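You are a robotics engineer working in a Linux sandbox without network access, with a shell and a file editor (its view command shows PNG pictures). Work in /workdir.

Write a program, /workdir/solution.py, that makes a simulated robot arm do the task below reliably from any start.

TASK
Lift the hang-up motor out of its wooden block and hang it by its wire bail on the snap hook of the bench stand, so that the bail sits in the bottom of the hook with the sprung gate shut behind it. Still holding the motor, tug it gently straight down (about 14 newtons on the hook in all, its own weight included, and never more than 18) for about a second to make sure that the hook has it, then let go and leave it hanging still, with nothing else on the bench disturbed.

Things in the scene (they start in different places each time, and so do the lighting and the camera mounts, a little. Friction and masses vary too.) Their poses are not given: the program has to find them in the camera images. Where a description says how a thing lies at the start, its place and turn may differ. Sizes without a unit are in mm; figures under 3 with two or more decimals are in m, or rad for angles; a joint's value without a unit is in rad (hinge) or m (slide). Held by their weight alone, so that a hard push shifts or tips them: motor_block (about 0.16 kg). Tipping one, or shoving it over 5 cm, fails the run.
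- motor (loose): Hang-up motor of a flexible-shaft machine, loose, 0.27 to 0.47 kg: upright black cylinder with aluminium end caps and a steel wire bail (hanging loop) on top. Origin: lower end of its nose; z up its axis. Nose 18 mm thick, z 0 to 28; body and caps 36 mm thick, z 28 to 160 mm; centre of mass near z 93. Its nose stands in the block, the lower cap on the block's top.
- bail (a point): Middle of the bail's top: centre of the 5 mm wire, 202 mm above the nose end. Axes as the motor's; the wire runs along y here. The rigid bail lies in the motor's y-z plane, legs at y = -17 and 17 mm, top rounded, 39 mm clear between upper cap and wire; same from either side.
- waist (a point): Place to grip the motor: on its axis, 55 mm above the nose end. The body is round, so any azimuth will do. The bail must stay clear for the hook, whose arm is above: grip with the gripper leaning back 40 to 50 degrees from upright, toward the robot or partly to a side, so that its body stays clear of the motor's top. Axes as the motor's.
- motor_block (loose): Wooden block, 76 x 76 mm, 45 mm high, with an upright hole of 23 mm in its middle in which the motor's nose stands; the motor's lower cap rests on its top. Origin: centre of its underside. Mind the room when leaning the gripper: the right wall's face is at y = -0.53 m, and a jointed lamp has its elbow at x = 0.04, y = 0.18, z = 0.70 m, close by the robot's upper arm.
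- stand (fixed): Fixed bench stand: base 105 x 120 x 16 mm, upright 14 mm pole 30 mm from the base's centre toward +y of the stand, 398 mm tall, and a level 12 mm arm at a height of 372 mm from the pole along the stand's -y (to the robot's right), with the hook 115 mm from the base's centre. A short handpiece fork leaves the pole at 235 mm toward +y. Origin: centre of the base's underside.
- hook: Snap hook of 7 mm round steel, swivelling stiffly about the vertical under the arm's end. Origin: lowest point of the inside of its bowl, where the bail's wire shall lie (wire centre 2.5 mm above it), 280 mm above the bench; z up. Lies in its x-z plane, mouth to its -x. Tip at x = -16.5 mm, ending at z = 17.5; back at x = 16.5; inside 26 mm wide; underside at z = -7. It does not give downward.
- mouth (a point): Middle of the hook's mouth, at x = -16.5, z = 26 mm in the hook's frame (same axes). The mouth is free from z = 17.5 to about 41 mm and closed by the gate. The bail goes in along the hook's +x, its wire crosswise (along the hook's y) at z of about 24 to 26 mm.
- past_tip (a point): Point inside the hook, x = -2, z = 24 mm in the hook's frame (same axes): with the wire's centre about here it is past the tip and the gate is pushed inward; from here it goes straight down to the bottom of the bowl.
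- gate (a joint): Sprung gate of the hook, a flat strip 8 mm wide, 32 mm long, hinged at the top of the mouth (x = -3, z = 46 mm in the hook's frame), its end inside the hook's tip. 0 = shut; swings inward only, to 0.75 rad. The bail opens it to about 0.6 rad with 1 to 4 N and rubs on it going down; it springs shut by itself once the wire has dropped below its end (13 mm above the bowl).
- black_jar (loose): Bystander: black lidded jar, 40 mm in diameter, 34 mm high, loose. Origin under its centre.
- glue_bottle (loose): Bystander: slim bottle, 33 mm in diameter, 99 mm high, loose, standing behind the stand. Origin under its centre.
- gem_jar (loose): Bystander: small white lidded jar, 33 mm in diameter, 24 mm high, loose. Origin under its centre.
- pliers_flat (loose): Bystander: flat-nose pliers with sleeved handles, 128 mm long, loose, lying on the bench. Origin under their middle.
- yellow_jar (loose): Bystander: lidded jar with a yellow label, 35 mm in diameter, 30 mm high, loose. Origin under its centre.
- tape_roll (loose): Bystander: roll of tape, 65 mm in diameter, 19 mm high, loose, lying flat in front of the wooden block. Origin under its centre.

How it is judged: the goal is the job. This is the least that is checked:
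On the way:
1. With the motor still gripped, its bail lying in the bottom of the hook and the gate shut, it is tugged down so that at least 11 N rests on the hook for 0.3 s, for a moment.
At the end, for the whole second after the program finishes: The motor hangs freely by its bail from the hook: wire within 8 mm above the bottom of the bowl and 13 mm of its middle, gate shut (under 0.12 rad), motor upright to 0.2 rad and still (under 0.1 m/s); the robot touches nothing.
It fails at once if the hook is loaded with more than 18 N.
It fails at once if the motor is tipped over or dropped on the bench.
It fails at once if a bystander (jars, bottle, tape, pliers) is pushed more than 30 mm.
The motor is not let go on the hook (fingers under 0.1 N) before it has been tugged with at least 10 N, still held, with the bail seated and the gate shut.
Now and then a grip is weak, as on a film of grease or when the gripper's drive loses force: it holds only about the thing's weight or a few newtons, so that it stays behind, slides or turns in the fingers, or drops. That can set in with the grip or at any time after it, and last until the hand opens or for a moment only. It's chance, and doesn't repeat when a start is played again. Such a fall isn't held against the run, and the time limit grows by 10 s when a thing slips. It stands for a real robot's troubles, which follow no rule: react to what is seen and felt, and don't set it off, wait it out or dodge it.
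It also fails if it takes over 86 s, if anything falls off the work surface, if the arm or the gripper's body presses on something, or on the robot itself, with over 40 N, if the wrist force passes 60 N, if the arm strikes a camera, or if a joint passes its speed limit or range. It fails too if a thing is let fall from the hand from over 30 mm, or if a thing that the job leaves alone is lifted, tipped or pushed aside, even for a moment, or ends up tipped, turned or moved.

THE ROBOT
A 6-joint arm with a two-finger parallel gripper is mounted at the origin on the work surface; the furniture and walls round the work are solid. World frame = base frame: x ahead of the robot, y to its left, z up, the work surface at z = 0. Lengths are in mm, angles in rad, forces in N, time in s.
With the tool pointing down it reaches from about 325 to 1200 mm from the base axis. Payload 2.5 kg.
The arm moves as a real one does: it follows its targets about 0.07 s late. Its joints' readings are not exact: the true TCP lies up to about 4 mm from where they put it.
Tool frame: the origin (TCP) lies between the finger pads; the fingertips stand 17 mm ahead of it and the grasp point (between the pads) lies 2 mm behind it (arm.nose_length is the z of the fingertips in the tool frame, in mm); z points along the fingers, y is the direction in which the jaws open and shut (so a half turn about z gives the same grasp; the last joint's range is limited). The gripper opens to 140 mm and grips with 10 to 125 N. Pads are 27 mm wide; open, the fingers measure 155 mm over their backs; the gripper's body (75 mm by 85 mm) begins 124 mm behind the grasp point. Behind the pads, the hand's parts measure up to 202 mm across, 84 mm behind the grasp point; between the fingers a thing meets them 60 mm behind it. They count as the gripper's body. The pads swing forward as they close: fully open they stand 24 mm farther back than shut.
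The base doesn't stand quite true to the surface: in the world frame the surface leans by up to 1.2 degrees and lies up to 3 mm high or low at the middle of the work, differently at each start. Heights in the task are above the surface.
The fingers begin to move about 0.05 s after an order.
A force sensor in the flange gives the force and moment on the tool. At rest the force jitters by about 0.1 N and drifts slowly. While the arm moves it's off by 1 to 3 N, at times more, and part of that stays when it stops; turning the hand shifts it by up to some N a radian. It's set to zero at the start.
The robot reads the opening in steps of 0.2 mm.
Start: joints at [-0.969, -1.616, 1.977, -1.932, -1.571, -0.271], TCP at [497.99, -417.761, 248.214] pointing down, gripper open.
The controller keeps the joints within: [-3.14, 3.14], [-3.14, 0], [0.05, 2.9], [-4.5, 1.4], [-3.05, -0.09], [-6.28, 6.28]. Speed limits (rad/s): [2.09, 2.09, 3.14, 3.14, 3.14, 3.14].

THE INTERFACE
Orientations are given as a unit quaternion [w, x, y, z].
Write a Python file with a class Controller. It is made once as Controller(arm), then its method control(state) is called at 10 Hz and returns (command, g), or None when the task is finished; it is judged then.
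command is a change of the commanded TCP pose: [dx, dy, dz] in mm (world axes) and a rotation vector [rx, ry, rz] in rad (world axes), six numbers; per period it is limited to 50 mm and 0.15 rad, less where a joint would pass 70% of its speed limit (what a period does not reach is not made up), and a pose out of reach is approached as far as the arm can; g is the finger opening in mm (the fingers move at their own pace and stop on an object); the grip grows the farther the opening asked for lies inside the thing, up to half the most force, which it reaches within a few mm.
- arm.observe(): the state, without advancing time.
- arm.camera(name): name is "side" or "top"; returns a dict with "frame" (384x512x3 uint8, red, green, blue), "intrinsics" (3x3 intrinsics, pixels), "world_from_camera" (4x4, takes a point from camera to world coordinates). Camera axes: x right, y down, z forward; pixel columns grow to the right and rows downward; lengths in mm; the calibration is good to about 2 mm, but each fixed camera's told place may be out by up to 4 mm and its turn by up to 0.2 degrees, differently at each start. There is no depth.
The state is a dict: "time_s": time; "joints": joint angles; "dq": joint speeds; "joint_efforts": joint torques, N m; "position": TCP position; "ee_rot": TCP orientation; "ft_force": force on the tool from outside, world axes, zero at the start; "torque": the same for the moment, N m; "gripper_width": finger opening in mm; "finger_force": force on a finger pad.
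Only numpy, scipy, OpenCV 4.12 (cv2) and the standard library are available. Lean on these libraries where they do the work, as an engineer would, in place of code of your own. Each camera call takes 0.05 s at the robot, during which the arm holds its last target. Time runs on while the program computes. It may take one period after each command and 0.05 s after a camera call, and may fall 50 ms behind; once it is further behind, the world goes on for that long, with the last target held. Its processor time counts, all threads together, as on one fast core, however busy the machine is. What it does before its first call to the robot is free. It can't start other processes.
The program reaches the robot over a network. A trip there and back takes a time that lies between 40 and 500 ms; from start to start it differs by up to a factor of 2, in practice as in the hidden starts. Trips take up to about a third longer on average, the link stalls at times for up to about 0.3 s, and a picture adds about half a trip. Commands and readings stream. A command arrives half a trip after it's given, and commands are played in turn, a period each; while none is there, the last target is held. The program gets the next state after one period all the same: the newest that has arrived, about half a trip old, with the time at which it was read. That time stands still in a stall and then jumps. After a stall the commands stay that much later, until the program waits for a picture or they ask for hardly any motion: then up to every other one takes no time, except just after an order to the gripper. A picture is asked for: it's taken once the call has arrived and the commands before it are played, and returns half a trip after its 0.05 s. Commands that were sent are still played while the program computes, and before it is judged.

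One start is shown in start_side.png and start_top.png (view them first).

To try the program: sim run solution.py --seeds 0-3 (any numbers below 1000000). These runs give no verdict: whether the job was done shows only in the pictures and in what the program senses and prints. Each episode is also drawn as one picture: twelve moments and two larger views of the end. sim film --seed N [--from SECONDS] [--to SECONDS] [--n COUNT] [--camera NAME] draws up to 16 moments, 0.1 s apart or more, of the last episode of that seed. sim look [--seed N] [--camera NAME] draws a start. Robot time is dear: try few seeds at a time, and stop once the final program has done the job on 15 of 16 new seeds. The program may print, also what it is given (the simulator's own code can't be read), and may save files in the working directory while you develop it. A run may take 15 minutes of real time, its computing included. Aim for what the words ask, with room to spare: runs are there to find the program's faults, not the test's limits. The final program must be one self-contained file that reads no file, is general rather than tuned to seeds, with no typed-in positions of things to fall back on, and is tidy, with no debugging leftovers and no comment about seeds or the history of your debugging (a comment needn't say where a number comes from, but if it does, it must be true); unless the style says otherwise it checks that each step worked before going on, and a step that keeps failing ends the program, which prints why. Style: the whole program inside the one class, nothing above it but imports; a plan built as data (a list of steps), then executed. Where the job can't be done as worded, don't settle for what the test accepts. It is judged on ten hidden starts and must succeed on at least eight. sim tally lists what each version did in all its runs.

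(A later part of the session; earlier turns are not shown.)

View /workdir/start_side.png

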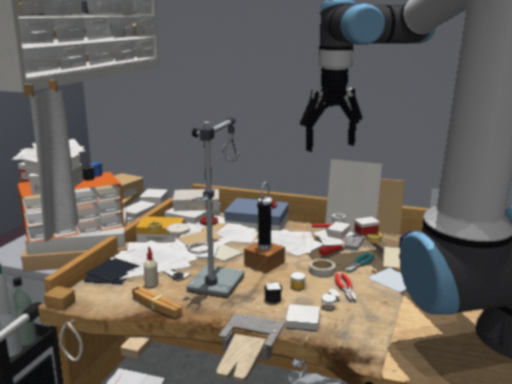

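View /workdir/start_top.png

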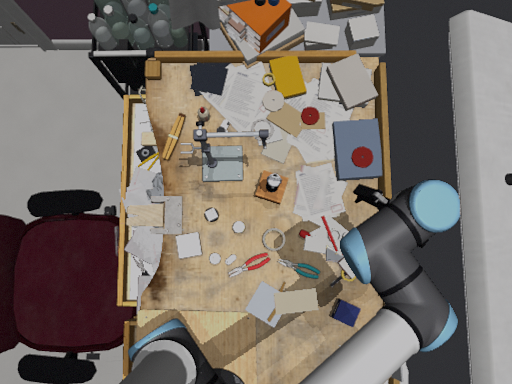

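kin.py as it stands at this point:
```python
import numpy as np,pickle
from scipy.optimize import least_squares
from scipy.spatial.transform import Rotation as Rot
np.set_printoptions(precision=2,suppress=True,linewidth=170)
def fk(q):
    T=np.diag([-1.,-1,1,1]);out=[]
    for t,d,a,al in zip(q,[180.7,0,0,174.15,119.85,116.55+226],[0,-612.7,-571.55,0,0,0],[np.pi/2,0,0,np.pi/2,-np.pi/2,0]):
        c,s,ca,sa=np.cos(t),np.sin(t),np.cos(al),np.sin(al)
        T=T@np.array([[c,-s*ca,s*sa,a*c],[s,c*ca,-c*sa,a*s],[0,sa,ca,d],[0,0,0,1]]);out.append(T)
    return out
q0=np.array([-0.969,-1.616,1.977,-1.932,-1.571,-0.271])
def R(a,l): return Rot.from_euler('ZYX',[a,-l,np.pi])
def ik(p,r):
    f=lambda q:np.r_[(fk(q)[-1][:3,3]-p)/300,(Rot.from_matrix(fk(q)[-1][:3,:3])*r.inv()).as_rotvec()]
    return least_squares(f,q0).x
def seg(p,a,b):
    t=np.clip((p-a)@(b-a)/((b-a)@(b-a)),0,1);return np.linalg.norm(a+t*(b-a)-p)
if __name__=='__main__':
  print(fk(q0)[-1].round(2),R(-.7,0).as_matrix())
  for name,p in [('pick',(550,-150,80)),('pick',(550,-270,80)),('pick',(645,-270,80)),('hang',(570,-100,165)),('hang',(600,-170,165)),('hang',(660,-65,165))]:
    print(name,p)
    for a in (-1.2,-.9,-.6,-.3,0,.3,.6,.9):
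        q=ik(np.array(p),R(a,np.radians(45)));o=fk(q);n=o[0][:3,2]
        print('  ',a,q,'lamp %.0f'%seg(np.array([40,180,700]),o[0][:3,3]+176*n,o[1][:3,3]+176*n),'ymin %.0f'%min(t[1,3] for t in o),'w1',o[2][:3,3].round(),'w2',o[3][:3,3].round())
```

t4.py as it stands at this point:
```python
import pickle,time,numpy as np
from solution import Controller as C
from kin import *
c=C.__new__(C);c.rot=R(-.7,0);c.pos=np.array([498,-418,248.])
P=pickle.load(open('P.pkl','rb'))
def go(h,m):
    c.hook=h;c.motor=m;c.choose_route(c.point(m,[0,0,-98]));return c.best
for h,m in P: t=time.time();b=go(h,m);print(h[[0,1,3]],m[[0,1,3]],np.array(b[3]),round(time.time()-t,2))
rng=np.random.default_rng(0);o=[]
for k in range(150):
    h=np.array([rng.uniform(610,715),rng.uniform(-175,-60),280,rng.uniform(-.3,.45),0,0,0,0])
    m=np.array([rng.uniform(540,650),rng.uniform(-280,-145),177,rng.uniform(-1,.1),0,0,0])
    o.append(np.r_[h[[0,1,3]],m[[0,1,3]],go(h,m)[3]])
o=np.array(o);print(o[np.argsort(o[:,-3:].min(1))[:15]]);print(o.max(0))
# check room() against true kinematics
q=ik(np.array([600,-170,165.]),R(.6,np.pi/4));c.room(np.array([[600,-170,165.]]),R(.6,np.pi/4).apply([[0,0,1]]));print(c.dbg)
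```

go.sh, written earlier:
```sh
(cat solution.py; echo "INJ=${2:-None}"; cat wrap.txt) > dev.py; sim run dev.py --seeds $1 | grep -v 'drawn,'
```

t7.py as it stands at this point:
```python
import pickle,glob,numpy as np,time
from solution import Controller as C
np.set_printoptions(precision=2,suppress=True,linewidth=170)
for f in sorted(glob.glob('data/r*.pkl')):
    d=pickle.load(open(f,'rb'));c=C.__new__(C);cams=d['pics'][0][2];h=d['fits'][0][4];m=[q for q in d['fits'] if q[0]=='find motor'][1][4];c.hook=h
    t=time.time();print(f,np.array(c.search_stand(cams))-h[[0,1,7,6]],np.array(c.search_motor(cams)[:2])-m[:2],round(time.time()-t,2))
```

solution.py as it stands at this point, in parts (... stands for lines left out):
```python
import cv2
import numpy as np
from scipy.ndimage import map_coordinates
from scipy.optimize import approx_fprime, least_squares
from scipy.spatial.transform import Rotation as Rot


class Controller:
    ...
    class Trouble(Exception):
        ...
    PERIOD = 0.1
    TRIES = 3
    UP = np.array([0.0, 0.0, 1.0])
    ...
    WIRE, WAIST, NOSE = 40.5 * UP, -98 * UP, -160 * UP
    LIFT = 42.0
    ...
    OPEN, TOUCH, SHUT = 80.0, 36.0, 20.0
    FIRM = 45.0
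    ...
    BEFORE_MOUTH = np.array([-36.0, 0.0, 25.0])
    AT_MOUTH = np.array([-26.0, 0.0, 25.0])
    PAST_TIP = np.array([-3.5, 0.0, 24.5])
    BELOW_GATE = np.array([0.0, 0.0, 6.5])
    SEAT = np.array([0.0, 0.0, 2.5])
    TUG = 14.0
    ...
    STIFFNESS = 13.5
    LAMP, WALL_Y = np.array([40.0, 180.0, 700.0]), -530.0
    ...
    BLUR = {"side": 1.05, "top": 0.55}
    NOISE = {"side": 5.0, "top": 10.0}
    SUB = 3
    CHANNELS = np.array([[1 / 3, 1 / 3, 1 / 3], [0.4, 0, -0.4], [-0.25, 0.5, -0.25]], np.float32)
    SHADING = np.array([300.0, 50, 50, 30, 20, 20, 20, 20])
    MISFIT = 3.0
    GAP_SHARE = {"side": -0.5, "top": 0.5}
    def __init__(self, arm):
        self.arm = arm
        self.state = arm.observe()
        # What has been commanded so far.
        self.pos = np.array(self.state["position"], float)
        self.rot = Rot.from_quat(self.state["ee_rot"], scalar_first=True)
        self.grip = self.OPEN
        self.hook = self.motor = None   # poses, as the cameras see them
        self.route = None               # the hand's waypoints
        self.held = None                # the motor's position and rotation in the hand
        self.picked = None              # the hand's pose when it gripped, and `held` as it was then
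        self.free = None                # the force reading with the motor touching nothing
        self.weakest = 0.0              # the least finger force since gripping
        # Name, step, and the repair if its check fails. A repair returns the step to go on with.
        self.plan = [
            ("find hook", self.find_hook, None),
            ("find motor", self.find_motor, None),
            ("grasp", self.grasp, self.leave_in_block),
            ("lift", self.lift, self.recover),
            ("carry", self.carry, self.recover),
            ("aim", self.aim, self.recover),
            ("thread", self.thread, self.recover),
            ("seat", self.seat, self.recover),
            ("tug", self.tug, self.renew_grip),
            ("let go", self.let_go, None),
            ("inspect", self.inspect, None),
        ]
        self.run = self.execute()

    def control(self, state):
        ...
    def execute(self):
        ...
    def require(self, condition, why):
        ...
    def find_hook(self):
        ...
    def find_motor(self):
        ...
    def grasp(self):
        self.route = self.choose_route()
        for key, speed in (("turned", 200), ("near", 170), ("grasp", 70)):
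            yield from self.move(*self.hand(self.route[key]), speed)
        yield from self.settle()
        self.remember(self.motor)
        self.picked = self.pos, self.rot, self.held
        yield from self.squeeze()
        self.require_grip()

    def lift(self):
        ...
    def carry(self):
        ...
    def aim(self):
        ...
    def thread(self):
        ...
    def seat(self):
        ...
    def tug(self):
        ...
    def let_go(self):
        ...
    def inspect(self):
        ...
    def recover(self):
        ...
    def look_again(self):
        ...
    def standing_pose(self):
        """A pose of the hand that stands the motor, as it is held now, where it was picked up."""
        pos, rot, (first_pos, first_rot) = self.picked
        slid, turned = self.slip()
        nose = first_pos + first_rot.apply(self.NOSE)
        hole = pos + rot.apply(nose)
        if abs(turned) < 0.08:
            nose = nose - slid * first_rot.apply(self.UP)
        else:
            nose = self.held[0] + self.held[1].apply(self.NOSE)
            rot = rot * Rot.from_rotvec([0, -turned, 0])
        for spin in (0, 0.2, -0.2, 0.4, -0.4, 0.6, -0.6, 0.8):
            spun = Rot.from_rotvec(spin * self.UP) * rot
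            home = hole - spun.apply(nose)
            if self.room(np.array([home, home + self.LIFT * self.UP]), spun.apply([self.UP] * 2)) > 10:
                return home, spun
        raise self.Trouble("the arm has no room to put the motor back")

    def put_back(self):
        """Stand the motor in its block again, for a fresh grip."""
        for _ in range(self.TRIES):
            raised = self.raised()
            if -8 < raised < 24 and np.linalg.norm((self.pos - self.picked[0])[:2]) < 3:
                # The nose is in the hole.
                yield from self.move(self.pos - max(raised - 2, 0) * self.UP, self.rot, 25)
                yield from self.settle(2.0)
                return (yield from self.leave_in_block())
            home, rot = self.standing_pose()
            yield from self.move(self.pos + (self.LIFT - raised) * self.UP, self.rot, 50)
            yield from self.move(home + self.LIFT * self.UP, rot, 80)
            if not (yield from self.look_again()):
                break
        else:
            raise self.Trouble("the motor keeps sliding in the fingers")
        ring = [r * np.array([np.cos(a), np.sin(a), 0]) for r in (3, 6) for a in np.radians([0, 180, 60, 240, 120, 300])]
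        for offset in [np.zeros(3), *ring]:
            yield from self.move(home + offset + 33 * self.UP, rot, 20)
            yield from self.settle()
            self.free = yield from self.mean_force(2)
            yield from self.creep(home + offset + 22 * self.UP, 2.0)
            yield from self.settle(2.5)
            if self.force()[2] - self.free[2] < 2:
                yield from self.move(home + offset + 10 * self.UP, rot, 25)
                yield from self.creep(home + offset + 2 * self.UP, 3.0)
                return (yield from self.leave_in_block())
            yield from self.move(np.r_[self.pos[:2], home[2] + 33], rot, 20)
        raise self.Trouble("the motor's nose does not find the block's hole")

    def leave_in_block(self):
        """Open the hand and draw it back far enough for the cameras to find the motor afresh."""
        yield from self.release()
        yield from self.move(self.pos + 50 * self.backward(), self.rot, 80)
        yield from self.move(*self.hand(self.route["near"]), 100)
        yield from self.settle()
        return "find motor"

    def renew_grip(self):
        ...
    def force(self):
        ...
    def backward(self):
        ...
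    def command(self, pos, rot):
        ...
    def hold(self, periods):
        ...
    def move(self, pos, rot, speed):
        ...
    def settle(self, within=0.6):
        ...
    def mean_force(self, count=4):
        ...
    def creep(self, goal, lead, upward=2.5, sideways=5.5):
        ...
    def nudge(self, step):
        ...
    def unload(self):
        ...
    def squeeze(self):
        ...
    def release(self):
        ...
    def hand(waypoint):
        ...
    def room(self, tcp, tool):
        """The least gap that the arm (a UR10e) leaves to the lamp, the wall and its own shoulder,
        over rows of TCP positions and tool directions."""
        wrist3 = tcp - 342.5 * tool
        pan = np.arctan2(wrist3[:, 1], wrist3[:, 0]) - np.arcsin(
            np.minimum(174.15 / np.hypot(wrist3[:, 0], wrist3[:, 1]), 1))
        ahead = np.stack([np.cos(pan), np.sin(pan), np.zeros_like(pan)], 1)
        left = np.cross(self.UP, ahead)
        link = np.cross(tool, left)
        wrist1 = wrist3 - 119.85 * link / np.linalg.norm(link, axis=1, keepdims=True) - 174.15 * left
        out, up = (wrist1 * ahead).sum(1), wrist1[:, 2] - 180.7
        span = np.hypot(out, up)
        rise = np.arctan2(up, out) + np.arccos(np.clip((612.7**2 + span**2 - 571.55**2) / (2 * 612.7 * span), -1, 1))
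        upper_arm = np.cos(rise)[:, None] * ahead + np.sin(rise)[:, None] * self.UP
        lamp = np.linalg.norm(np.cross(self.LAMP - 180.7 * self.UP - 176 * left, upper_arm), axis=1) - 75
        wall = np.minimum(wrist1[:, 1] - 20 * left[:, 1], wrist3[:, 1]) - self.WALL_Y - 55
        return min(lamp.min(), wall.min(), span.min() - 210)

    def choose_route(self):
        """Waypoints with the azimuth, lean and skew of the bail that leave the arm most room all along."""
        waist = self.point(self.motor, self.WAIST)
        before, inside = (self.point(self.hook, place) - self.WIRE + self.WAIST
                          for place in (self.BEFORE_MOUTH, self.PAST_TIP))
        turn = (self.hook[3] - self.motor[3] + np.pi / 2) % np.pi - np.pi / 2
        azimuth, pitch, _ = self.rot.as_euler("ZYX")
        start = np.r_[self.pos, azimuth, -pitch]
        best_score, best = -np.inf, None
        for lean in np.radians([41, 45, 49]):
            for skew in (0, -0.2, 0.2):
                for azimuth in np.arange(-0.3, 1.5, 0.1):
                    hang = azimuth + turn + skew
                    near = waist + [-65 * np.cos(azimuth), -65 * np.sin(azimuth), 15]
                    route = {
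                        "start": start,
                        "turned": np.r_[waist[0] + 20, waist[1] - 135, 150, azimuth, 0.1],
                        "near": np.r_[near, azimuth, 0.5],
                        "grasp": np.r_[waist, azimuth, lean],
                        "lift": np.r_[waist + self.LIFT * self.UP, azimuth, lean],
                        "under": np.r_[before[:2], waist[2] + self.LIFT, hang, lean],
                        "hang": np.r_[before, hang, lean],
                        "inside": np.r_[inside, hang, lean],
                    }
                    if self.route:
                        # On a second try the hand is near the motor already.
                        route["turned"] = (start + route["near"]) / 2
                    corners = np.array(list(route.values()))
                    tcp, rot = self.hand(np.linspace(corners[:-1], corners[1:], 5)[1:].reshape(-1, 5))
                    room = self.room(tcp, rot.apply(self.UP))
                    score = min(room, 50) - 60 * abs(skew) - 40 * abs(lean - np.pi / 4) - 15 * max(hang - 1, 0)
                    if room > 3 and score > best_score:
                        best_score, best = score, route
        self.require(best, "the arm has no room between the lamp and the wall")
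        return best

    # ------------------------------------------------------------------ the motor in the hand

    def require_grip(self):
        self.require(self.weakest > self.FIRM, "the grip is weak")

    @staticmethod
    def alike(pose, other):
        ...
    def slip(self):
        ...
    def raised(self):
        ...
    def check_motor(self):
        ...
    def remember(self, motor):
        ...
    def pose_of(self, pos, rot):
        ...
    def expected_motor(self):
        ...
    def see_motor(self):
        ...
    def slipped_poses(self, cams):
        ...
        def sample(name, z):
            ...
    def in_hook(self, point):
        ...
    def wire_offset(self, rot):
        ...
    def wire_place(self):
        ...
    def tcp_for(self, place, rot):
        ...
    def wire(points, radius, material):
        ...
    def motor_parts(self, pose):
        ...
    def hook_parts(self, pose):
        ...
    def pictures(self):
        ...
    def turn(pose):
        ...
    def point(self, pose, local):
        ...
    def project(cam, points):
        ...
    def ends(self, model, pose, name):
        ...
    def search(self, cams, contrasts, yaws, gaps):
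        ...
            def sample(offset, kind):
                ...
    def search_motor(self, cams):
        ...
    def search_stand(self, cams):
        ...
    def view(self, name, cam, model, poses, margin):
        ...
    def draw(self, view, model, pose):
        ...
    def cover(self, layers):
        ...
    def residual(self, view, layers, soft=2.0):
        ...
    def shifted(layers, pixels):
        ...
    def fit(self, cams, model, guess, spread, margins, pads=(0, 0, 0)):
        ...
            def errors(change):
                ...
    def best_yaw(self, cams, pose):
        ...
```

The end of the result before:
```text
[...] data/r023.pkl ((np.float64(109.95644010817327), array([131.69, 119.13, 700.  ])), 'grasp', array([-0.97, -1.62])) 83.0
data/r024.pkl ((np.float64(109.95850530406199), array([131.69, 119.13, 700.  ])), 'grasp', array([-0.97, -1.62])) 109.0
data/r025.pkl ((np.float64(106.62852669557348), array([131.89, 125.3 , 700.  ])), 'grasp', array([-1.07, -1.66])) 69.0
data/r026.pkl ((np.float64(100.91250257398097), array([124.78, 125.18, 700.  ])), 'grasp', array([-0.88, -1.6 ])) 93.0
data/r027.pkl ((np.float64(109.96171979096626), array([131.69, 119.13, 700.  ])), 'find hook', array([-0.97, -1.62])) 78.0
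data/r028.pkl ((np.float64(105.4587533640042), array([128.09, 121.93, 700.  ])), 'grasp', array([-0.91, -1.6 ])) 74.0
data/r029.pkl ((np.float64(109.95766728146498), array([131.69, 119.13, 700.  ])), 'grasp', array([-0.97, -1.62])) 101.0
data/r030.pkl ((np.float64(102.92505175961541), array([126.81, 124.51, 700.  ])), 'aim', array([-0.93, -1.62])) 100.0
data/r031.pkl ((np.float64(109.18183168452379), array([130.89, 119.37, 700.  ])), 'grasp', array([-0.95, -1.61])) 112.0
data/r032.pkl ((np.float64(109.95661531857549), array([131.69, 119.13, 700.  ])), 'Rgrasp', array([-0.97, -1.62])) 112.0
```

```bash
cd /workdir; python3 - <<'E'
s=open('solution.py').read()
def rep(a,b):
    global s
    assert s.count(a)==1,a
    s=s.replace(a,b)
a=s.index("    def choose_route(self)");b=s.index("    # ------------------------------------------------------------------ the motor in the hand")
s=s[:a]+'''    def along(self, waypoints):
        """Poses of the hand at short steps along a path, without the first."""
        corners = np.array(waypoints)
        return self.hand(np.linspace(corners[:-1], corners[1:], 7)[1:].reshape(-1, 5))

    def choose_approach(self, grasp):
        """The room and the waypoints of the best way to a grasp. It has to miss the motor too."""
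        waist, azimuth, lean = grasp[:3], grasp[3], grasp[4]
        heading, pitch, _ = self.rot.as_euler("ZYX")
        start = np.r_[self.pos, heading, -pitch]
        # The open hand as balls: tool y, tool z, radius.
        balls = np.array([[48, 5, 16], [-48, 5, 16], [55, -40, 18], [-55, -40, 18], [65, -84, 22], [-65, -84, 22],
                          [0, -85, 25], [0, -165, 50]])
        options = []
        for near_lean, bearing, far_lean in product((0.55, lean), (1.7, 0.85 + azimuth / 2, azimuth), (0.1, 0.5)):
            near = np.r_[waist + [-60 * np.cos(azimuth), -60 * np.sin(azimuth), 8], azimuth, near_lean]
            far = np.r_[waist + [-125 * np.cos(bearing), -125 * np.sin(bearing), 50], azimuth, far_lean]
            path = [near] if np.linalg.norm(self.pos - near[:3]) < 45 else [far, near]
            tcp, rot = self.along([start, *path])
            centres = (tcp - waist)[:, :2, None] + rot.as_matrix()[:, :2, 1:] @ balls[:, :2].T
            if (np.linalg.norm(centres, axis=1) - balls[:, 2]).min() > 18 + 12:
                tcp, rot = self.along([start, *path, grasp])
                options.append((self.room(tcp, rot.apply(self.UP)), path))
        return max(options, key=lambda option: option[0], default=(-np.inf, None))

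    def choose_route(self):
        """The approach, grasp and hanging pose that leave the arm most room.

        Free to choose are the hand's azimuth and lean, and a small skew of the bail in the hook.
        """
        waist = self.point(self.motor, self.WAIST)
        before, inside = (self.point(self.hook, place) - self.WIRE + self.WAIST
                          for place in (self.BEFORE_MOUTH, self.PAST_TIP))
        turn = (self.hook[3] - self.motor[3] + 0.9) % np.pi - 0.9
        options = []
        for lean, skew, azimuth in product(np.radians([41, 45, 49]), (0, -0.15, 0.15, -0.3, 0.3),
                                           np.arange(-0.3, 1.6, 0.1)):
            hang = azimuth + turn + skew
            # The hand keeps away from the stand's pole and from behind the hook.
            if -0.4 < hang - self.hook[3] < 2.2:
                grasp = np.r_[waist, azimuth, lean]
                tcp, rot = self.along([grasp, np.r_[waist + self.LIFT * self.UP, azimuth, lean],
                                       np.r_[before[:2], waist[2] + self.LIFT, hang, lean],
                                       np.r_[before, hang, lean], np.r_[inside, hang, lean]])
                room = self.room(tcp, rot.apply(self.UP))
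                score = min(room, 35) - 45 * abs(skew) - 30 * abs(lean - np.pi / 4) - 6 * max(hang - 1, 0)
                options.append((score, room, grasp, np.r_[before, hang, lean]))
        for _, room, grasp, hang in sorted(options, key=lambda option: -option[0])[:40]:
            approach_room, approach = self.choose_approach(grasp)
            if room > 0 and approach_room > min(room, 12):
                return {"approach": approach, "grasp": grasp, "hang": hang}
        raise self.Trouble("the arm has no room between the lamp and the wall")

'''+s[b:]
rep("import cv2\n","from itertools import product\n\nimport cv2\n")
rep("upper_arm), axis=1) - 75","upper_arm), axis=1) - 90")
rep('''        over rows of TCP positions and tool directions."""''','''        over rows of TCP positions and tool directions. The lamp's share allows for a base that is not level."""''')
rep('''        for key, speed in (("turned", 200), ("near", 170), ("grasp", 70)):
            yield from self.move(*self.hand(self.route[key]), speed)
''','''        for waypoint in self.route["approach"]:
            yield from self.move(*self.hand(waypoint), 160)
        yield from self.move(*self.hand(self.route["grasp"]), 70)
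''')
rep('''        yield from self.move(self.pos + 50 * self.backward(), self.rot, 80)
        yield from self.move(*self.hand(self.route["near"]), 100)
''','''        yield from self.move(*self.hand(self.route["approach"][-1]), 70)
''')
rep("spun.apply([self.UP] * 2)) > 10","spun.apply([self.UP] * 2)) > 0")
open('solution.py','w').write(s)
w=open('wrap.txt').read().replace("%40==0","%20==0");open('wrap.txt','w').write(w)
E
cat > t4.py <<'E'
import pickle,time,glob,numpy as np
from solution import Controller as C
from kin import *
c=C.__new__(C)
def go(h,m):
    c.rot=R(-.7,0);c.pos=np.array([498,-418,248.]);c.hook=h;c.motor=m;t=time.time()
    try:r=c.choose_route()
    except c.Trouble:return np.r_[h[[0,1,3]],m[[0,1,3]],[-99]*9]
    t=time.time()-t
    g,H=r['grasp'],r['hang'];f=lambda p:(lambda t,r:c.room(t,r.apply(c.UP)))(*c.along(p))
    L=g+[0,0,42,0,0];U=H.copy();U[2]=L[2]
    return np.r_[h[[0,1,3]],m[[0,1,3]],g[3:],H[3],H[3]-g[3]-(h[3]-m[3]),t,r['approach'][-1][4],c.choose_approach(g)[0],f([g,L]),f([L,U,H])]
o=[]
for f in sorted(glob.glob('data/r*.pkl')):
    d=pickle.load(open(f,'rb'));o.append(go(d['fits'][0][4],[q for q in d['fits'] if q[0]=='find motor'][1][4]))
o=np.array(o);print(o);print(o.min(0),o.max(0))
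rng=np.random.default_rng(0);o=[]
for k in range(300):
    h=np.array([rng.uniform(610,715),rng.uniform(-175,-60),280,rng.uniform(-.2,.7),0,0,0,0])
    m=np.array([rng.uniform(540,650),rng.uniform(-280,-140),177,rng.uniform(-1.1,.05),0,0,0])
    o.append(go(h,m))
o=np.array(o);print(o[np.argsort(o[:,-3:].min(1))[:25]]);print(o.max(0))
E
export OMP_NUM_THREADS=1 OPENBLAS_NUM_THREADS=1; python3 t4.py
```

```text
[[ 667.11 -115.54    0.3   587.08 -150.84   -0.16    1.      0.79    1.46    0.      0.13    0.55   12.12   59.29   44.11]
 [ 687.85 -104.03    0.16  556.75 -209.93   -0.92    0.6     0.79    1.67    0.      0.14    0.55   19.06   36.59   39.74]
 [ 612.74 -106.32    0.13  566.23 -270.24   -0.12    0.7     0.86    1.25    0.3     0.29    0.55   26.52   38.28   47.51]
 [ 635.86 -168.69    0.19  577.6  -209.15   -0.91    0.5     0.79    1.3    -0.3     0.4     0.79   20.04   28.49   28.77]
 [ 665.62 -109.77    0.29  580.22 -203.41   -0.37    0.7     0.79    1.37    0.      0.25    0.55   19.3    44.05   53.35]
 [ 682.4  -119.59    0.03  589.76 -212.49   -0.77    0.5     0.79    1.3    -0.      0.12    0.55   21.37   39.29   47.37]
 [ 709.74 -100.03    0.27  644.13 -268.26   -0.8    -0.1     0.79    0.96    0.      0.11    0.79   18.83   76.83   41.15]
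 [ 686.25  -66.47   -0.05  589.04 -232.63   -0.3     1.      0.79    1.26   -0.      0.17    0.55   23.68   35.64   44.06]
 [ 622.39 -136.11    0.04  549.73 -193.45   -0.07    1.1     0.79    1.21    0.      0.11    0.55   15.15   58.28   47.48]
 [ 615.   -115.66    0.18  561.04 -218.88   -0.59    0.6     0.79    1.37   -0.      0.19    0.55   19.94   38.36   44.69]
 [ 630.36 -113.95    0.53  570.52 -211.5    -0.74    0.7     0.72    1.97    0.      0.12    0.55   20.08   38.     35.58]
 [ 691.72 -105.5     0.23  641.11 -257.72   -0.52    0.3     0.79    1.05    0.      0.22    0.55   21.91   78.16   44.6 ]
 [ 684.   -100.82    0.3   585.84 -143.99   -0.45  -99.    -99.    -99.    -99.    -99.    -99.    -99.    -99.    -99.  ]
 [ 673.68 -111.65    0.23  601.94 -262.47    0.18    0.8     0.79    1.01    0.15    0.12    0.55   24.92   38.25   33.86]
 [ 703.91 -121.01    0.49  572.84 -230.74   -0.33    0.4     0.79    1.22   -0.      0.13    0.79   22.37   37.04   47.51]
 [ 684.   -100.82    0.3   585.84 -144.     -0.45  -99.    -99.    -99.    -99.    -99.    -99.    -99.    -99.    -99.  ]
 [ 670.57 -140.36    0.15  609.25 -177.64   -0.19    0.7     0.79    1.04   -0.      0.16    0.55   18.81   43.86   49.15]
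 [ 673.37 -111.22    0.07  617.78 -210.22    0.46    1.      0.86    0.91    0.3     0.17    0.55   23.43   34.14   29.33]
 [ 691.71 -114.53    0.19  593.27 -207.45   -0.23    0.6     0.79    1.02    0.      0.21    0.55   21.5    47.19   45.51]
 [ 661.   -141.51    0.37  587.13 -202.28   -0.19    0.7     0.79    1.26   -0.      0.27    0.55   19.74   45.87   45.67]
 [ 633.32 -196.17    0.42  554.16 -279.53   -0.25    0.2     0.79    0.87    0.      0.23    0.79   16.51   40.36   43.43]
 [ 669.53 -111.55    0.29  600.38 -213.44    0.07    0.8     0.79    1.02   -0.      0.12    0.55   22.77   79.7    37.71]
 [ 602.39 -102.16    0.37  556.94 -221.86   -0.66    0.6     0.79    1.63    0.      0.12    0.55   20.16   40.68   50.88]
 [ 702.63 -111.37    0.57  584.72 -249.94   -0.11    0.3     0.79    0.98    0.      0.13    0.79   15.69   44.06   46.99]
 [ 678.09 -116.75    0.69  573.08 -204.15   -0.63    0.6     0.72    1.91    0.      0.2     0.55   19.63   25.49   25.79]
 [ 677.78 -114.5     0.53  561.79 -150.62    0.14  -99.    -99.    -99.    -99.    -99.    -99.    -99.    -99.    -99.  ]
 [ 708.37 -107.98    0.48  614.54 -248.61   -0.63    0.2     0.79    1.31    0.      0.15    0.79   17.58   53.98   52.43]
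 [ 692.99  -98.11    0.21  604.61 -137.74   -0.45    1.3     0.79    1.96    0.      0.16    0.55   12.09   59.7    34.89]
 [ 627.52 -120.24   -0.06  592.39 -262.15   -0.82    0.4     0.79    1.16    0.      0.14    0.55   27.31   65.3    35.74]
 [ 644.55 -120.98    0.48  573.16 -262.27    0.09    0.7     0.79    1.09   -0.      0.15    0.55   26.02   57.35   45.94]
 [ 671.57 -118.8     0.33  604.81 -163.28    0.29    1.      0.79    1.04   -0.      0.13    0.55   17.05   73.52   45.65]
 [ 685.83 -122.03    0.6   586.99 -261.28   -1.04    0.2     0.72    1.69   -0.15    0.17    0.72   16.1    31.16   29.66]]
[ 602.39 -196.17   -0.06  549.73 -279.53   -1.04  -99.    -99.    -99.    -99.    -99.    -99.    -99.    -99.    -99.  ] [ 709.74  -66.47    0.69  644.13 -137.74    0.46    1.3     0.86    1.97    0.3     0.4     0.79   27.31   79.7    53.35]
[[ 676.88 -143.97   -0.16  541.82 -166.14   -0.05  -99.    -99.    -99.    -99.    -99.    -99.    -99.    -99.    -99.  ]
 [ 644.46 -120.02   -0.18  556.16 -165.99   -0.32  -99.    -99.    -99.    -99.    -99.    -99.    -99.    -99.    -99.  ]
 [ 615.11  -99.55    0.67  547.06 -173.62   -0.84  -99.    -99.    -99.    -99.    -99.    -99.    -99.    -99.    -99.  ]
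 [ 664.58 -125.93   -0.16  561.34 -147.7    -0.91  -99.    -99.    -99.    -99.    -99.    -99.    -99.    -99.    -99.  ]
 [ 617.8   -69.58   -0.07  550.43 -144.11   -0.33  -99.    -99.    -99.    -99.    -99.    -99.    -99.    -99.    -99.  ]
 [ 689.29 -119.21    0.44  574.89 -155.42   -0.79  -99.    -99.    -99.    -99.    -99.    -99.    -99.    -99.    -99.  ]
 [ 634.06  -95.04    0.43  561.5  -143.94   -0.33  -99.    -99.    -99.    -99.    -99.    -99.    -99.    -99.    -99.  ]
 [ 645.36  -98.34    0.61  567.68 -140.92   -1.06  -99.    -99.    -99.    -99.    -99.    -99.    -99.    -99.    -99.  ]
 [ 638.23 -132.56    0.56  540.21 -155.4    -0.72  -99.    -99.    -99.    -99.    -99.    -99.    -99.    -99.    -99.  ]
 [ 686.73 -109.9     0.68  586.16 -141.73   -0.62  -99.    -99.    -99.    -99.    -99.    -99.    -99.    -99.    -99.  ]
 [ 708.78 -134.54    0.19  572.84 -143.33   -0.68  -99.    -99.    -99.    -99.    -99.    -99.    -99.    -99.    -99.  ]
 [ 618.82  -79.25    0.51  566.33 -157.29   -1.03  -99.    -99.    -99.    -99.    -99.    -99.    -99.    -99.    -99.  ]
 [ 613.61  -61.49    0.54  553.61 -161.28   -0.8   -99.    -99.    -99.    -99.    -99.    -99.    -99.    -99.    -99.  ]
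 [ 649.99 -146.99    0.06  586.19 -145.28   -0.57  -99.    -99.    -99.    -99.    -99.    -99.    -99.    -99.    -99.  ]
 [ 661.69  -97.76    0.13  545.06 -145.01   -0.5   -99.    -99.    -99.    -99.    -99.    -99.    -99.    -99.    -99.  ]
 [ 667.88 -155.01    0.15  571.99 -144.64   -0.36  -99.    -99.    -99.    -99.    -99.    -99.    -99.    -99.    -99.  ]
 [ 659.11 -133.38    0.27  543.24 -147.15   -0.86  -99.    -99.    -99.    -99.    -99.    -99.    -99.    -99.    -99.  ]
 [ 618.83 -105.3     0.4   575.3  -151.84   -0.92  -99.    -99.    -99.    -99.    -99.    -99.    -99.    -99.    -99.  ]
 [ 615.44  -70.54    0.32  544.83 -171.37   -0.73  -99.    -99.    -99.    -99.    -99.    -99.    -99.    -99.    -99.  ]
 [ 636.06 -141.05    0.17  579.92 -148.47   -0.36  -99.    -99.    -99.    -99.    -99.    -99.    -99.    -99.    -99.  ]
 [ 622.8  -166.21    0.28  558.23 -167.     -1.07    0.7     0.72    2.05    0.      0.21    0.72    9.64    0.59   13.12]
 [ 643.43 -168.91    0.7   586.62 -185.01   -0.77    1.3     0.72    2.77    0.      0.31    0.55   18.27   39.81    0.79]
 [ 670.9  -153.02    0.68  551.82 -216.71   -0.65    0.5     0.72    1.82    0.      0.19    0.72   19.04    9.4     2.15]
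 [ 617.72 -166.91    0.58  609.75 -210.48   -0.91    0.3     0.72    1.79    0.      0.31    0.72    3.81   21.43    2.86]
 [ 695.87 -146.68    0.57  559.52 -212.79   -0.95    0.5     0.72    2.02    0.      0.1     0.72   19.16   10.22    3.17]]
[ 714.6   -60.54    0.7   649.79 -140.92    0.04    1.5     0.86    2.77    0.3     0.74    0.86   30.     94.98   62.66]
```

```bash
cd /workdir; python3 - <<'E'
s=open('solution.py').read()
def rep(a,b):
    global s
    assert s.count(a)==1,a
    s=s.replace(a,b)
rep("product((0.55, lean), (1.7, 0.85 + azimuth / 2, azimuth), (0.1, 0.5))","product((0.55, lean), (2.2, 1.7, 1.2, azimuth), (0.1, 0.45, lean))")
rep("np.sin(bearing), 50]","np.sin(bearing), 35]")
a=s.index("        for _, room, grasp, hang in sorted");b=s.index("    # ------------------------------------------------------------------ the motor in the hand")
s=s[:a]+'''        approaches, best_score, best = {}, -np.inf, None
        for score, room, grasp, hang in sorted(options, key=lambda option: -option[0]):
            if score < best_score or room < 0:
                continue
            if tuple(grasp) not in approaches:
                approaches[tuple(grasp)] = self.choose_approach(grasp)
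            approach_room, approach = approaches[tuple(grasp)]
            score -= max(min(room, 20) - approach_room, 0)
            if approach_room > 0 and score > best_score:
                best_score, best = score, {"approach": approach, "grasp": grasp, "hang": hang}
        self.require(best, "the arm has no room between the lamp and the wall")
        return best

'''+s[b:]
open('solution.py','w').write(s)
E
export OMP_NUM_THREADS=1 OPENBLAS_NUM_THREADS=1; python3 t4.py
```

```text
[[ 667.11 -115.54    0.3   587.08 -150.84   -0.16    0.9     0.79    1.36    0.      0.21    0.55   17.04   45.64   54.63]
 [ 687.85 -104.03    0.16  556.75 -209.93   -0.92    0.6     0.79    1.67    0.      0.1     0.55   19.95   36.59   39.74]
 [ 612.74 -106.32    0.13  566.23 -270.24   -0.12    0.7     0.86    1.25    0.3     0.15    0.55   27.39   38.28   47.51]
 [ 635.86 -168.69    0.19  577.6  -209.15   -0.91    0.5     0.79    1.3    -0.3     0.17    0.79   20.91   28.49   28.77]
 [ 665.62 -109.77    0.29  580.22 -203.41   -0.37    0.7     0.79    1.37    0.      0.13    0.55   20.17   44.05   53.35]
 [ 682.4  -119.59    0.03  589.76 -212.49   -0.77    0.5     0.79    1.3    -0.      0.11    0.55   22.25   39.29   47.37]
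 [ 709.74 -100.03    0.27  644.13 -268.26   -0.8    -0.1     0.79    0.96    0.      0.11    0.79   26.96   76.83   41.15]
 [ 686.25  -66.47   -0.05  589.04 -232.63   -0.3     1.      0.79    1.26   -0.      0.11    0.55   26.26   35.64   44.06]
 [ 622.39 -136.11    0.04  549.73 -193.45   -0.07    1.1     0.79    1.21    0.      0.12    0.55   18.7    58.28   47.48]
 [ 615.   -115.66    0.18  561.04 -218.88   -0.59    0.6     0.79    1.37   -0.      0.11    0.55   20.81   38.36   44.69]
 [ 630.36 -113.95    0.53  570.52 -211.5    -0.74    0.7     0.72    1.97    0.      0.12    0.55   20.96   38.     35.58]
 [ 691.72 -105.5     0.23  641.11 -257.72   -0.52    0.3     0.79    1.05    0.      0.12    0.55   25.7    78.16   44.6 ]
 [ 684.   -100.82    0.3   585.84 -143.99   -0.45    0.9     0.79    1.65    0.      0.23    0.55   15.69   35.45   39.76]
 [ 673.68 -111.65    0.23  601.94 -262.47    0.18    0.8     0.79    1.01    0.15    0.19    0.55   24.92   38.25   33.86]
 [ 703.91 -121.01    0.49  572.84 -230.74   -0.33    0.4     0.79    1.22   -0.      0.3     0.79   23.25   37.04   47.51]
 [ 684.   -100.82    0.3   585.84 -144.     -0.45    0.9     0.79    1.65    0.      0.15    0.55   15.68   35.41   39.86]
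 [ 670.57 -140.36    0.15  609.25 -177.64   -0.19    0.7     0.79    1.04   -0.      0.12    0.55   19.69   43.86   49.15]
 [ 673.37 -111.22    0.07  617.78 -210.22    0.46    1.      0.86    0.91    0.3     0.15    0.55   26.09   34.14   29.33]
 [ 691.71 -114.53    0.19  593.27 -207.45   -0.23    0.6     0.79    1.02    0.      0.18    0.55   22.38   47.19   45.51]
 [ 661.   -141.51    0.37  587.13 -202.28   -0.19    0.7     0.79    1.26   -0.      0.29    0.55   20.61   45.87   45.67]
 [ 633.32 -196.17    0.42  554.16 -279.53   -0.25    0.1     0.79    0.77   -0.      0.24    0.79   21.92   36.06   36.78]
 [ 669.53 -111.55    0.29  600.38 -213.44    0.07    0.8     0.79    1.02   -0.      0.22    0.55   23.65   79.7    37.71]
 [ 602.39 -102.16    0.37  556.94 -221.86   -0.66    0.6     0.79    1.63    0.      0.18    0.55   21.04   40.68   50.88]
 [ 702.63 -111.37    0.57  584.72 -249.94   -0.11    0.2     0.79    0.88    0.      0.22    0.79   20.72   39.67   40.  ]
 [ 678.09 -116.75    0.69  573.08 -204.15   -0.63    0.6     0.72    1.91    0.      0.15    0.55   20.51   25.49   25.79]
 [ 677.78 -114.5     0.53  561.79 -150.62    0.14    1.      0.79    1.39    0.      0.25    0.55   14.19   46.11   43.26]
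 [ 708.37 -107.98    0.48  614.54 -248.61   -0.63    0.      0.79    1.11    0.      0.13    0.79   21.89   49.65   48.66]
 [ 692.99  -98.11    0.21  604.61 -137.74   -0.45    0.9     0.79    1.56    0.      0.25    0.55   16.69   42.66   48.45]
 [ 627.52 -120.24   -0.06  592.39 -262.15   -0.82    0.4     0.79    1.16    0.      0.1     0.55   28.18   65.3    35.74]
 [ 644.55 -120.98    0.48  573.16 -262.27    0.09    0.7     0.79    1.09   -0.      0.11    0.55   26.9    57.35   45.94]
 [ 671.57 -118.8     0.33  604.81 -163.28    0.29    1.      0.79    1.04   -0.      0.11    0.55   19.74   73.52   45.65]
 [ 685.83 -122.03    0.6   586.99 -261.28   -1.04    0.1     0.72    1.74    0.      0.14    0.72   21.52   26.21   28.31]]
[ 602.39 -196.17   -0.06  549.73 -279.53   -1.04   -0.1     0.72    0.77   -0.3     0.1     0.55   14.19   25.49   25.79] [ 709.74  -66.47    0.69  644.13 -137.74    0.46    1.1     0.86    1.97    0.3     0.3     0.79   28.18   79.7    54.63]
[[ 643.43 -168.91    0.7   586.62 -185.01   -0.77    1.3     0.72    2.77    0.      0.16    0.55   20.89   39.81    0.79]
 [ 670.9  -153.02    0.68  551.82 -216.71   -0.65    0.5     0.72    1.82    0.      0.18    0.72   19.92    9.4     2.15]
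 [ 695.87 -146.68    0.57  559.52 -212.79   -0.95    0.5     0.72    2.02    0.      0.15    0.72   20.03   10.22    3.17]
 [ 675.8  -166.15    0.49  553.57 -184.61   -0.64    1.5     0.72    2.63    0.      0.12    0.55   18.4    26.7     5.2 ]
 [ 617.72 -166.91    0.58  609.75 -210.48   -0.91    0.2     0.72    1.69    0.      0.3     0.72    8.92   16.43    5.53]
 [ 611.55 -159.08    0.53  576.54 -201.72   -1.04    0.5     0.72    2.06    0.      0.14    0.72   20.02   11.37    8.63]
 [ 709.76 -171.49   -0.14  543.06 -186.77   -0.85    0.5     0.86    1.21   -0.      0.17    0.86   13.79   10.05   19.88]
 [ 661.69  -97.76    0.13  545.06 -145.01   -0.5     1.1     0.79    1.73    0.      0.29    0.55   10.12   48.71   48.14]
 [ 659.11 -133.38    0.27  543.24 -147.15   -0.86    1.2     0.72    2.33    0.      0.46    0.55   10.49   46.08   36.15]
 [ 700.03 -171.14    0.46  559.32 -159.15   -0.48    1.5     0.72    2.43    0.      0.12    0.55   15.95   46.05   10.56]
 [ 617.8   -69.58   -0.07  550.43 -144.11   -0.33    1.2     0.79    1.47    0.      0.44    0.55   11.     64.47   41.18]
 [ 688.75 -156.15    0.42  579.12 -151.88   -0.24    0.7     0.79    1.36   -0.      0.19    0.79   12.21   13.51   13.95]
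 [ 638.23 -132.56    0.56  540.21 -155.4    -0.72    1.4     0.72    2.68   -0.      0.18    0.55   12.23   63.58   33.61]
 [ 634.06  -95.04    0.43  561.5  -143.94   -0.33    1.      0.79    1.75    0.      0.26    0.55   12.43   40.59   45.73]
 [ 645.36  -98.34    0.61  567.68 -140.92   -1.06    1.1     0.72    2.77    0.      0.14    0.55   12.98   39.93   48.37]
 [ 664.58 -125.93   -0.16  561.34 -147.7    -0.91    1.1     0.72    1.85    0.      0.14    0.55   13.41   41.39   49.31]
 [ 705.2  -173.46    0.34  550.71 -157.85    0.      0.9     0.79    1.09   -0.15    0.27    0.55   13.52   30.84   36.7 ]
 [ 690.58 -137.43    0.57  540.02 -191.5    -0.75    0.8     0.72    2.12    0.      0.13    0.55   15.22   22.02   13.65]
 [ 709.1  -160.42    0.58  546.54 -226.69   -0.61    0.5     0.72    1.38   -0.3     0.17    0.72   20.68   13.93   14.77]
 [ 667.88 -155.01    0.15  571.99 -144.64   -0.36    0.9     0.79    1.26   -0.15    0.18    0.55   14.15   31.53   40.23]
 [ 685.41 -129.17    0.25  561.87 -149.87   -0.87    1.2     0.72    2.32    0.      0.15    0.55   14.17   56.22   34.26]
 [ 676.88 -143.97   -0.16  541.82 -166.14   -0.05    1.1     0.79    0.99    0.      0.32    0.55   14.27   61.79   43.32]
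 [ 689.58 -116.03    0.64  547.27 -162.22   -1.02    1.1     0.72    2.76    0.      0.2     0.55   14.29   44.77   30.24]
 [ 647.14 -173.63    0.64  566.35 -242.11   -0.67    0.2     0.79    1.2    -0.3     0.19    0.79   14.61   23.59   22.42]
 [ 613.61  -61.49    0.54  553.61 -161.28   -0.8     1.      0.79    2.34    0.      0.23    0.55   14.94   48.92   46.25]]
[ 714.6   -60.54    0.7   649.79 -140.92    0.04    1.5     0.86    2.87    0.3     0.54    0.86   30.65   94.98   68.68]
```

```bash
cd /workdir; python3 - <<'E'
s=open('solution.py').read()
def rep(a,b):
    global s
    assert s.count(a)==1,a
    s=s.replace(a,b)
rep('''            centres = (tcp - waist)[:, :2, None] + rot.as_matrix()[:, :2, 1:] @ balls[:, :2].T
            if (np.linalg.norm(centres, axis=1) - balls[:, 2]).min() > 18 + 12:''','''            x, y, z = (tcp[..., None] + rot.as_matrix()[..., 1:] @ balls[:, :2].T).transpose(1, 0, 2)
            off_motor = np.hypot(x - waist[0], y - waist[1]) - balls[:, 2] > 30
            off_wall = (y - balls[:, 2] > self.WALL_Y + 65) | (z - balls[:, 2] > 215)
            if (off_motor & off_wall).all():''')
rep('''"""The room and the waypoints of the best way to a grasp. It has to miss the motor too."""''','''"""The room and waypoints of the best way to a grasp that misses the motor and the clutter by the wall."""''')
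rep('''            raised = self.raised()
            if -8''','''            if self.raised() < -8 and self.state["finger_force"] < self.FIRM:
                yield from self.regrip_on_bench()
            raised = self.raised()
            if -8''')
rep('''    def leave_in_block(self):''','''    def regrip_on_bench(self):
        """The motor has slid down onto its nose: bring it upright over the nose and grip it afresh."""
        pose = self.expected_motor()
        nose, axis = self.point(pose, self.NOSE), self.turn(pose).apply(self.UP)
        gripped = (self.pos - nose) @ axis
        yield from self.move(self.pos + gripped * (self.UP - axis), self.rot, 30)
        yield from self.release()
        yield from self.squeeze()
        self.remember(np.r_[nose - self.NOSE, pose[3], 0, 0, pose[6]])
        yield from self.look_again()

    def leave_in_block(self):''')
open('solution.py','w').write(s)
E
export OMP_NUM_THREADS=1 OPENBLAS_NUM_THREADS=1; python3 t4.py | awk 'NR==33||(NR>33&&NR<42)'
sh go.sh 21;  sh go.sh 16 "('carry',10,35.97,999)"; sh go.sh 17 "('tug',0,35.96,999)"; sh go.sh 15 "('thread',45,35.88,999)"
```

```text
[ 602.39 -196.17   -0.06  549.73 -279.53   -1.04  -99.    -99.    -99.    -99.    -99.    -99.    -99.    -99.    -99.  ] [ 709.74  -66.47    0.69  644.13 -137.74    0.46    1.1     0.86    2.24    0.3     0.3     0.86   26.26   79.7    65.26]
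[[ 709.09 -152.08    0.26  542.64 -257.13   -0.08  -99.    -99.    -99.    -99.    -99.    -99.    -99.    -99.    -99.  ]
 [ 705.32 -174.07    0.68  556.42 -247.66   -0.26  -99.    -99.    -99.    -99.    -99.    -99.    -99.    -99.    -99.  ]
 [ 667.42 -132.45    0.35  541.83 -256.9    -0.48  -99.    -99.    -99.    -99.    -99.    -99.    -99.    -99.    -99.  ]
 [ 643.43 -168.91    0.7   586.62 -185.01   -0.77    1.3     0.72    2.77    0.      0.15    0.55   20.89   39.81    0.79]
 [ 700.3   -92.9    -0.07  552.13 -255.73   -0.63    0.7     0.79    1.26    0.      0.31    0.55    1.58   63.25   68.6 ]
 [ 672.2  -151.19    0.35  541.55 -264.36   -0.91    0.7     0.72    1.96    0.      0.48    0.55    2.97   61.22    1.61]
 [ 693.51 -124.27   -0.16  560.7  -267.31   -0.72    0.6     0.79    1.15    0.      0.43    0.55    1.69   70.53   64.87]
 [ 670.9  -153.02    0.68  551.82 -216.71   -0.65    0.5     0.72    1.82    0.      0.13    0.72   19.92    9.4     2.15]
seed 21: ran (45.23 s, 4.67 s of it while the program computed)
  peaks (forces smoothed over 0.04 s; joint_speed as a share of its limit): {'wrist_N': 10.66, 'joint_speed': 0.36}
  printed:
    data/r033.pkl
    tug [-0.99  0.06 13.64] [ 0.02 -0.05  2.15]
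    The motor has been tugged and hangs still on the hook.
    ['find hook 0.0', 'find motor 0.6', 'grasp 3.2', 'lift 10.3', 'carry 13.0', 'aim 16.4', 'thread 19.1', 'seat 25.8', 'tug 34.7', 'let go 37.4', 'inspect 41.3']
1 run
seed 16: ran (24.29 s, 5.03 s of it while the program computed)
  peaks (forces smoothed over 0.04 s; joint_speed as a share of its limit): {'wrist_N': 5.81, 'joint_speed': 0.31}
  printed:
    data/r034.pkl
    inject 14.9167
    15.2 s, carry: the grip is weak.
    Giving up: the motor has fallen out of the fingers.
    ['find hook 0.0', 'find motor 0.6', 'grasp 3.6', 'lift 10.8', 'carry 13.4', 'Rcarry 15.2']
1 run
seed 17: ran (58.03 s, 6.52 s of it while the program computed)
  peaks (forces smoothed over 0.04 s; joint_speed as a share of its limit): {'wrist_N': 11.96, 'joint_speed': 0.35}
  printed:
    data/r035.pkl
    32.0 s, seat: the bail stops above the bottom of the hook.
    inject 34.2667
    44.2 s, tug: the fingers slide on the motor at a load of 2.4 N.
    Opening the hand on the hook for a fresh grip.
    tug [-0.71  1.46 13.21] [2.83 1.66 0.08]
    The motor has been tugged and hangs still on the hook.
    ['find hook 0.0', 'find motor 0.6', 'grasp 3.4', 'lift 9.9', 'carry 12.4', 'aim 15.6', 'thread 18.9', 'seat 25.8', 'Rseat 32.0', 'seat 32.6', 'tug 34.3', 'Rtug 44.2', 'tug 48.0', 'let go 50.7', 'inspect 54.4']
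1 run
seed 15: ran (37.45 s, 6.08 s of it while the program computed)
  peaks (forces smoothed over 0.04 s; joint_speed as a share of its limit): {'wrist_N': 5.83, 'joint_speed': 0.35}
  printed:
    data/r036.pkl
    inject 22.5917
    22.9 s, thread: the grip is weak.
    Giving up: the motor has fallen out of the fingers.
    ['find hook 0.0', 'find motor 0.6', 'grasp 3.6', 'lift 10.1', 'carry 12.9', 'aim 15.5', 'thread 18.1', 'Rthread 22.9']
1 run
```

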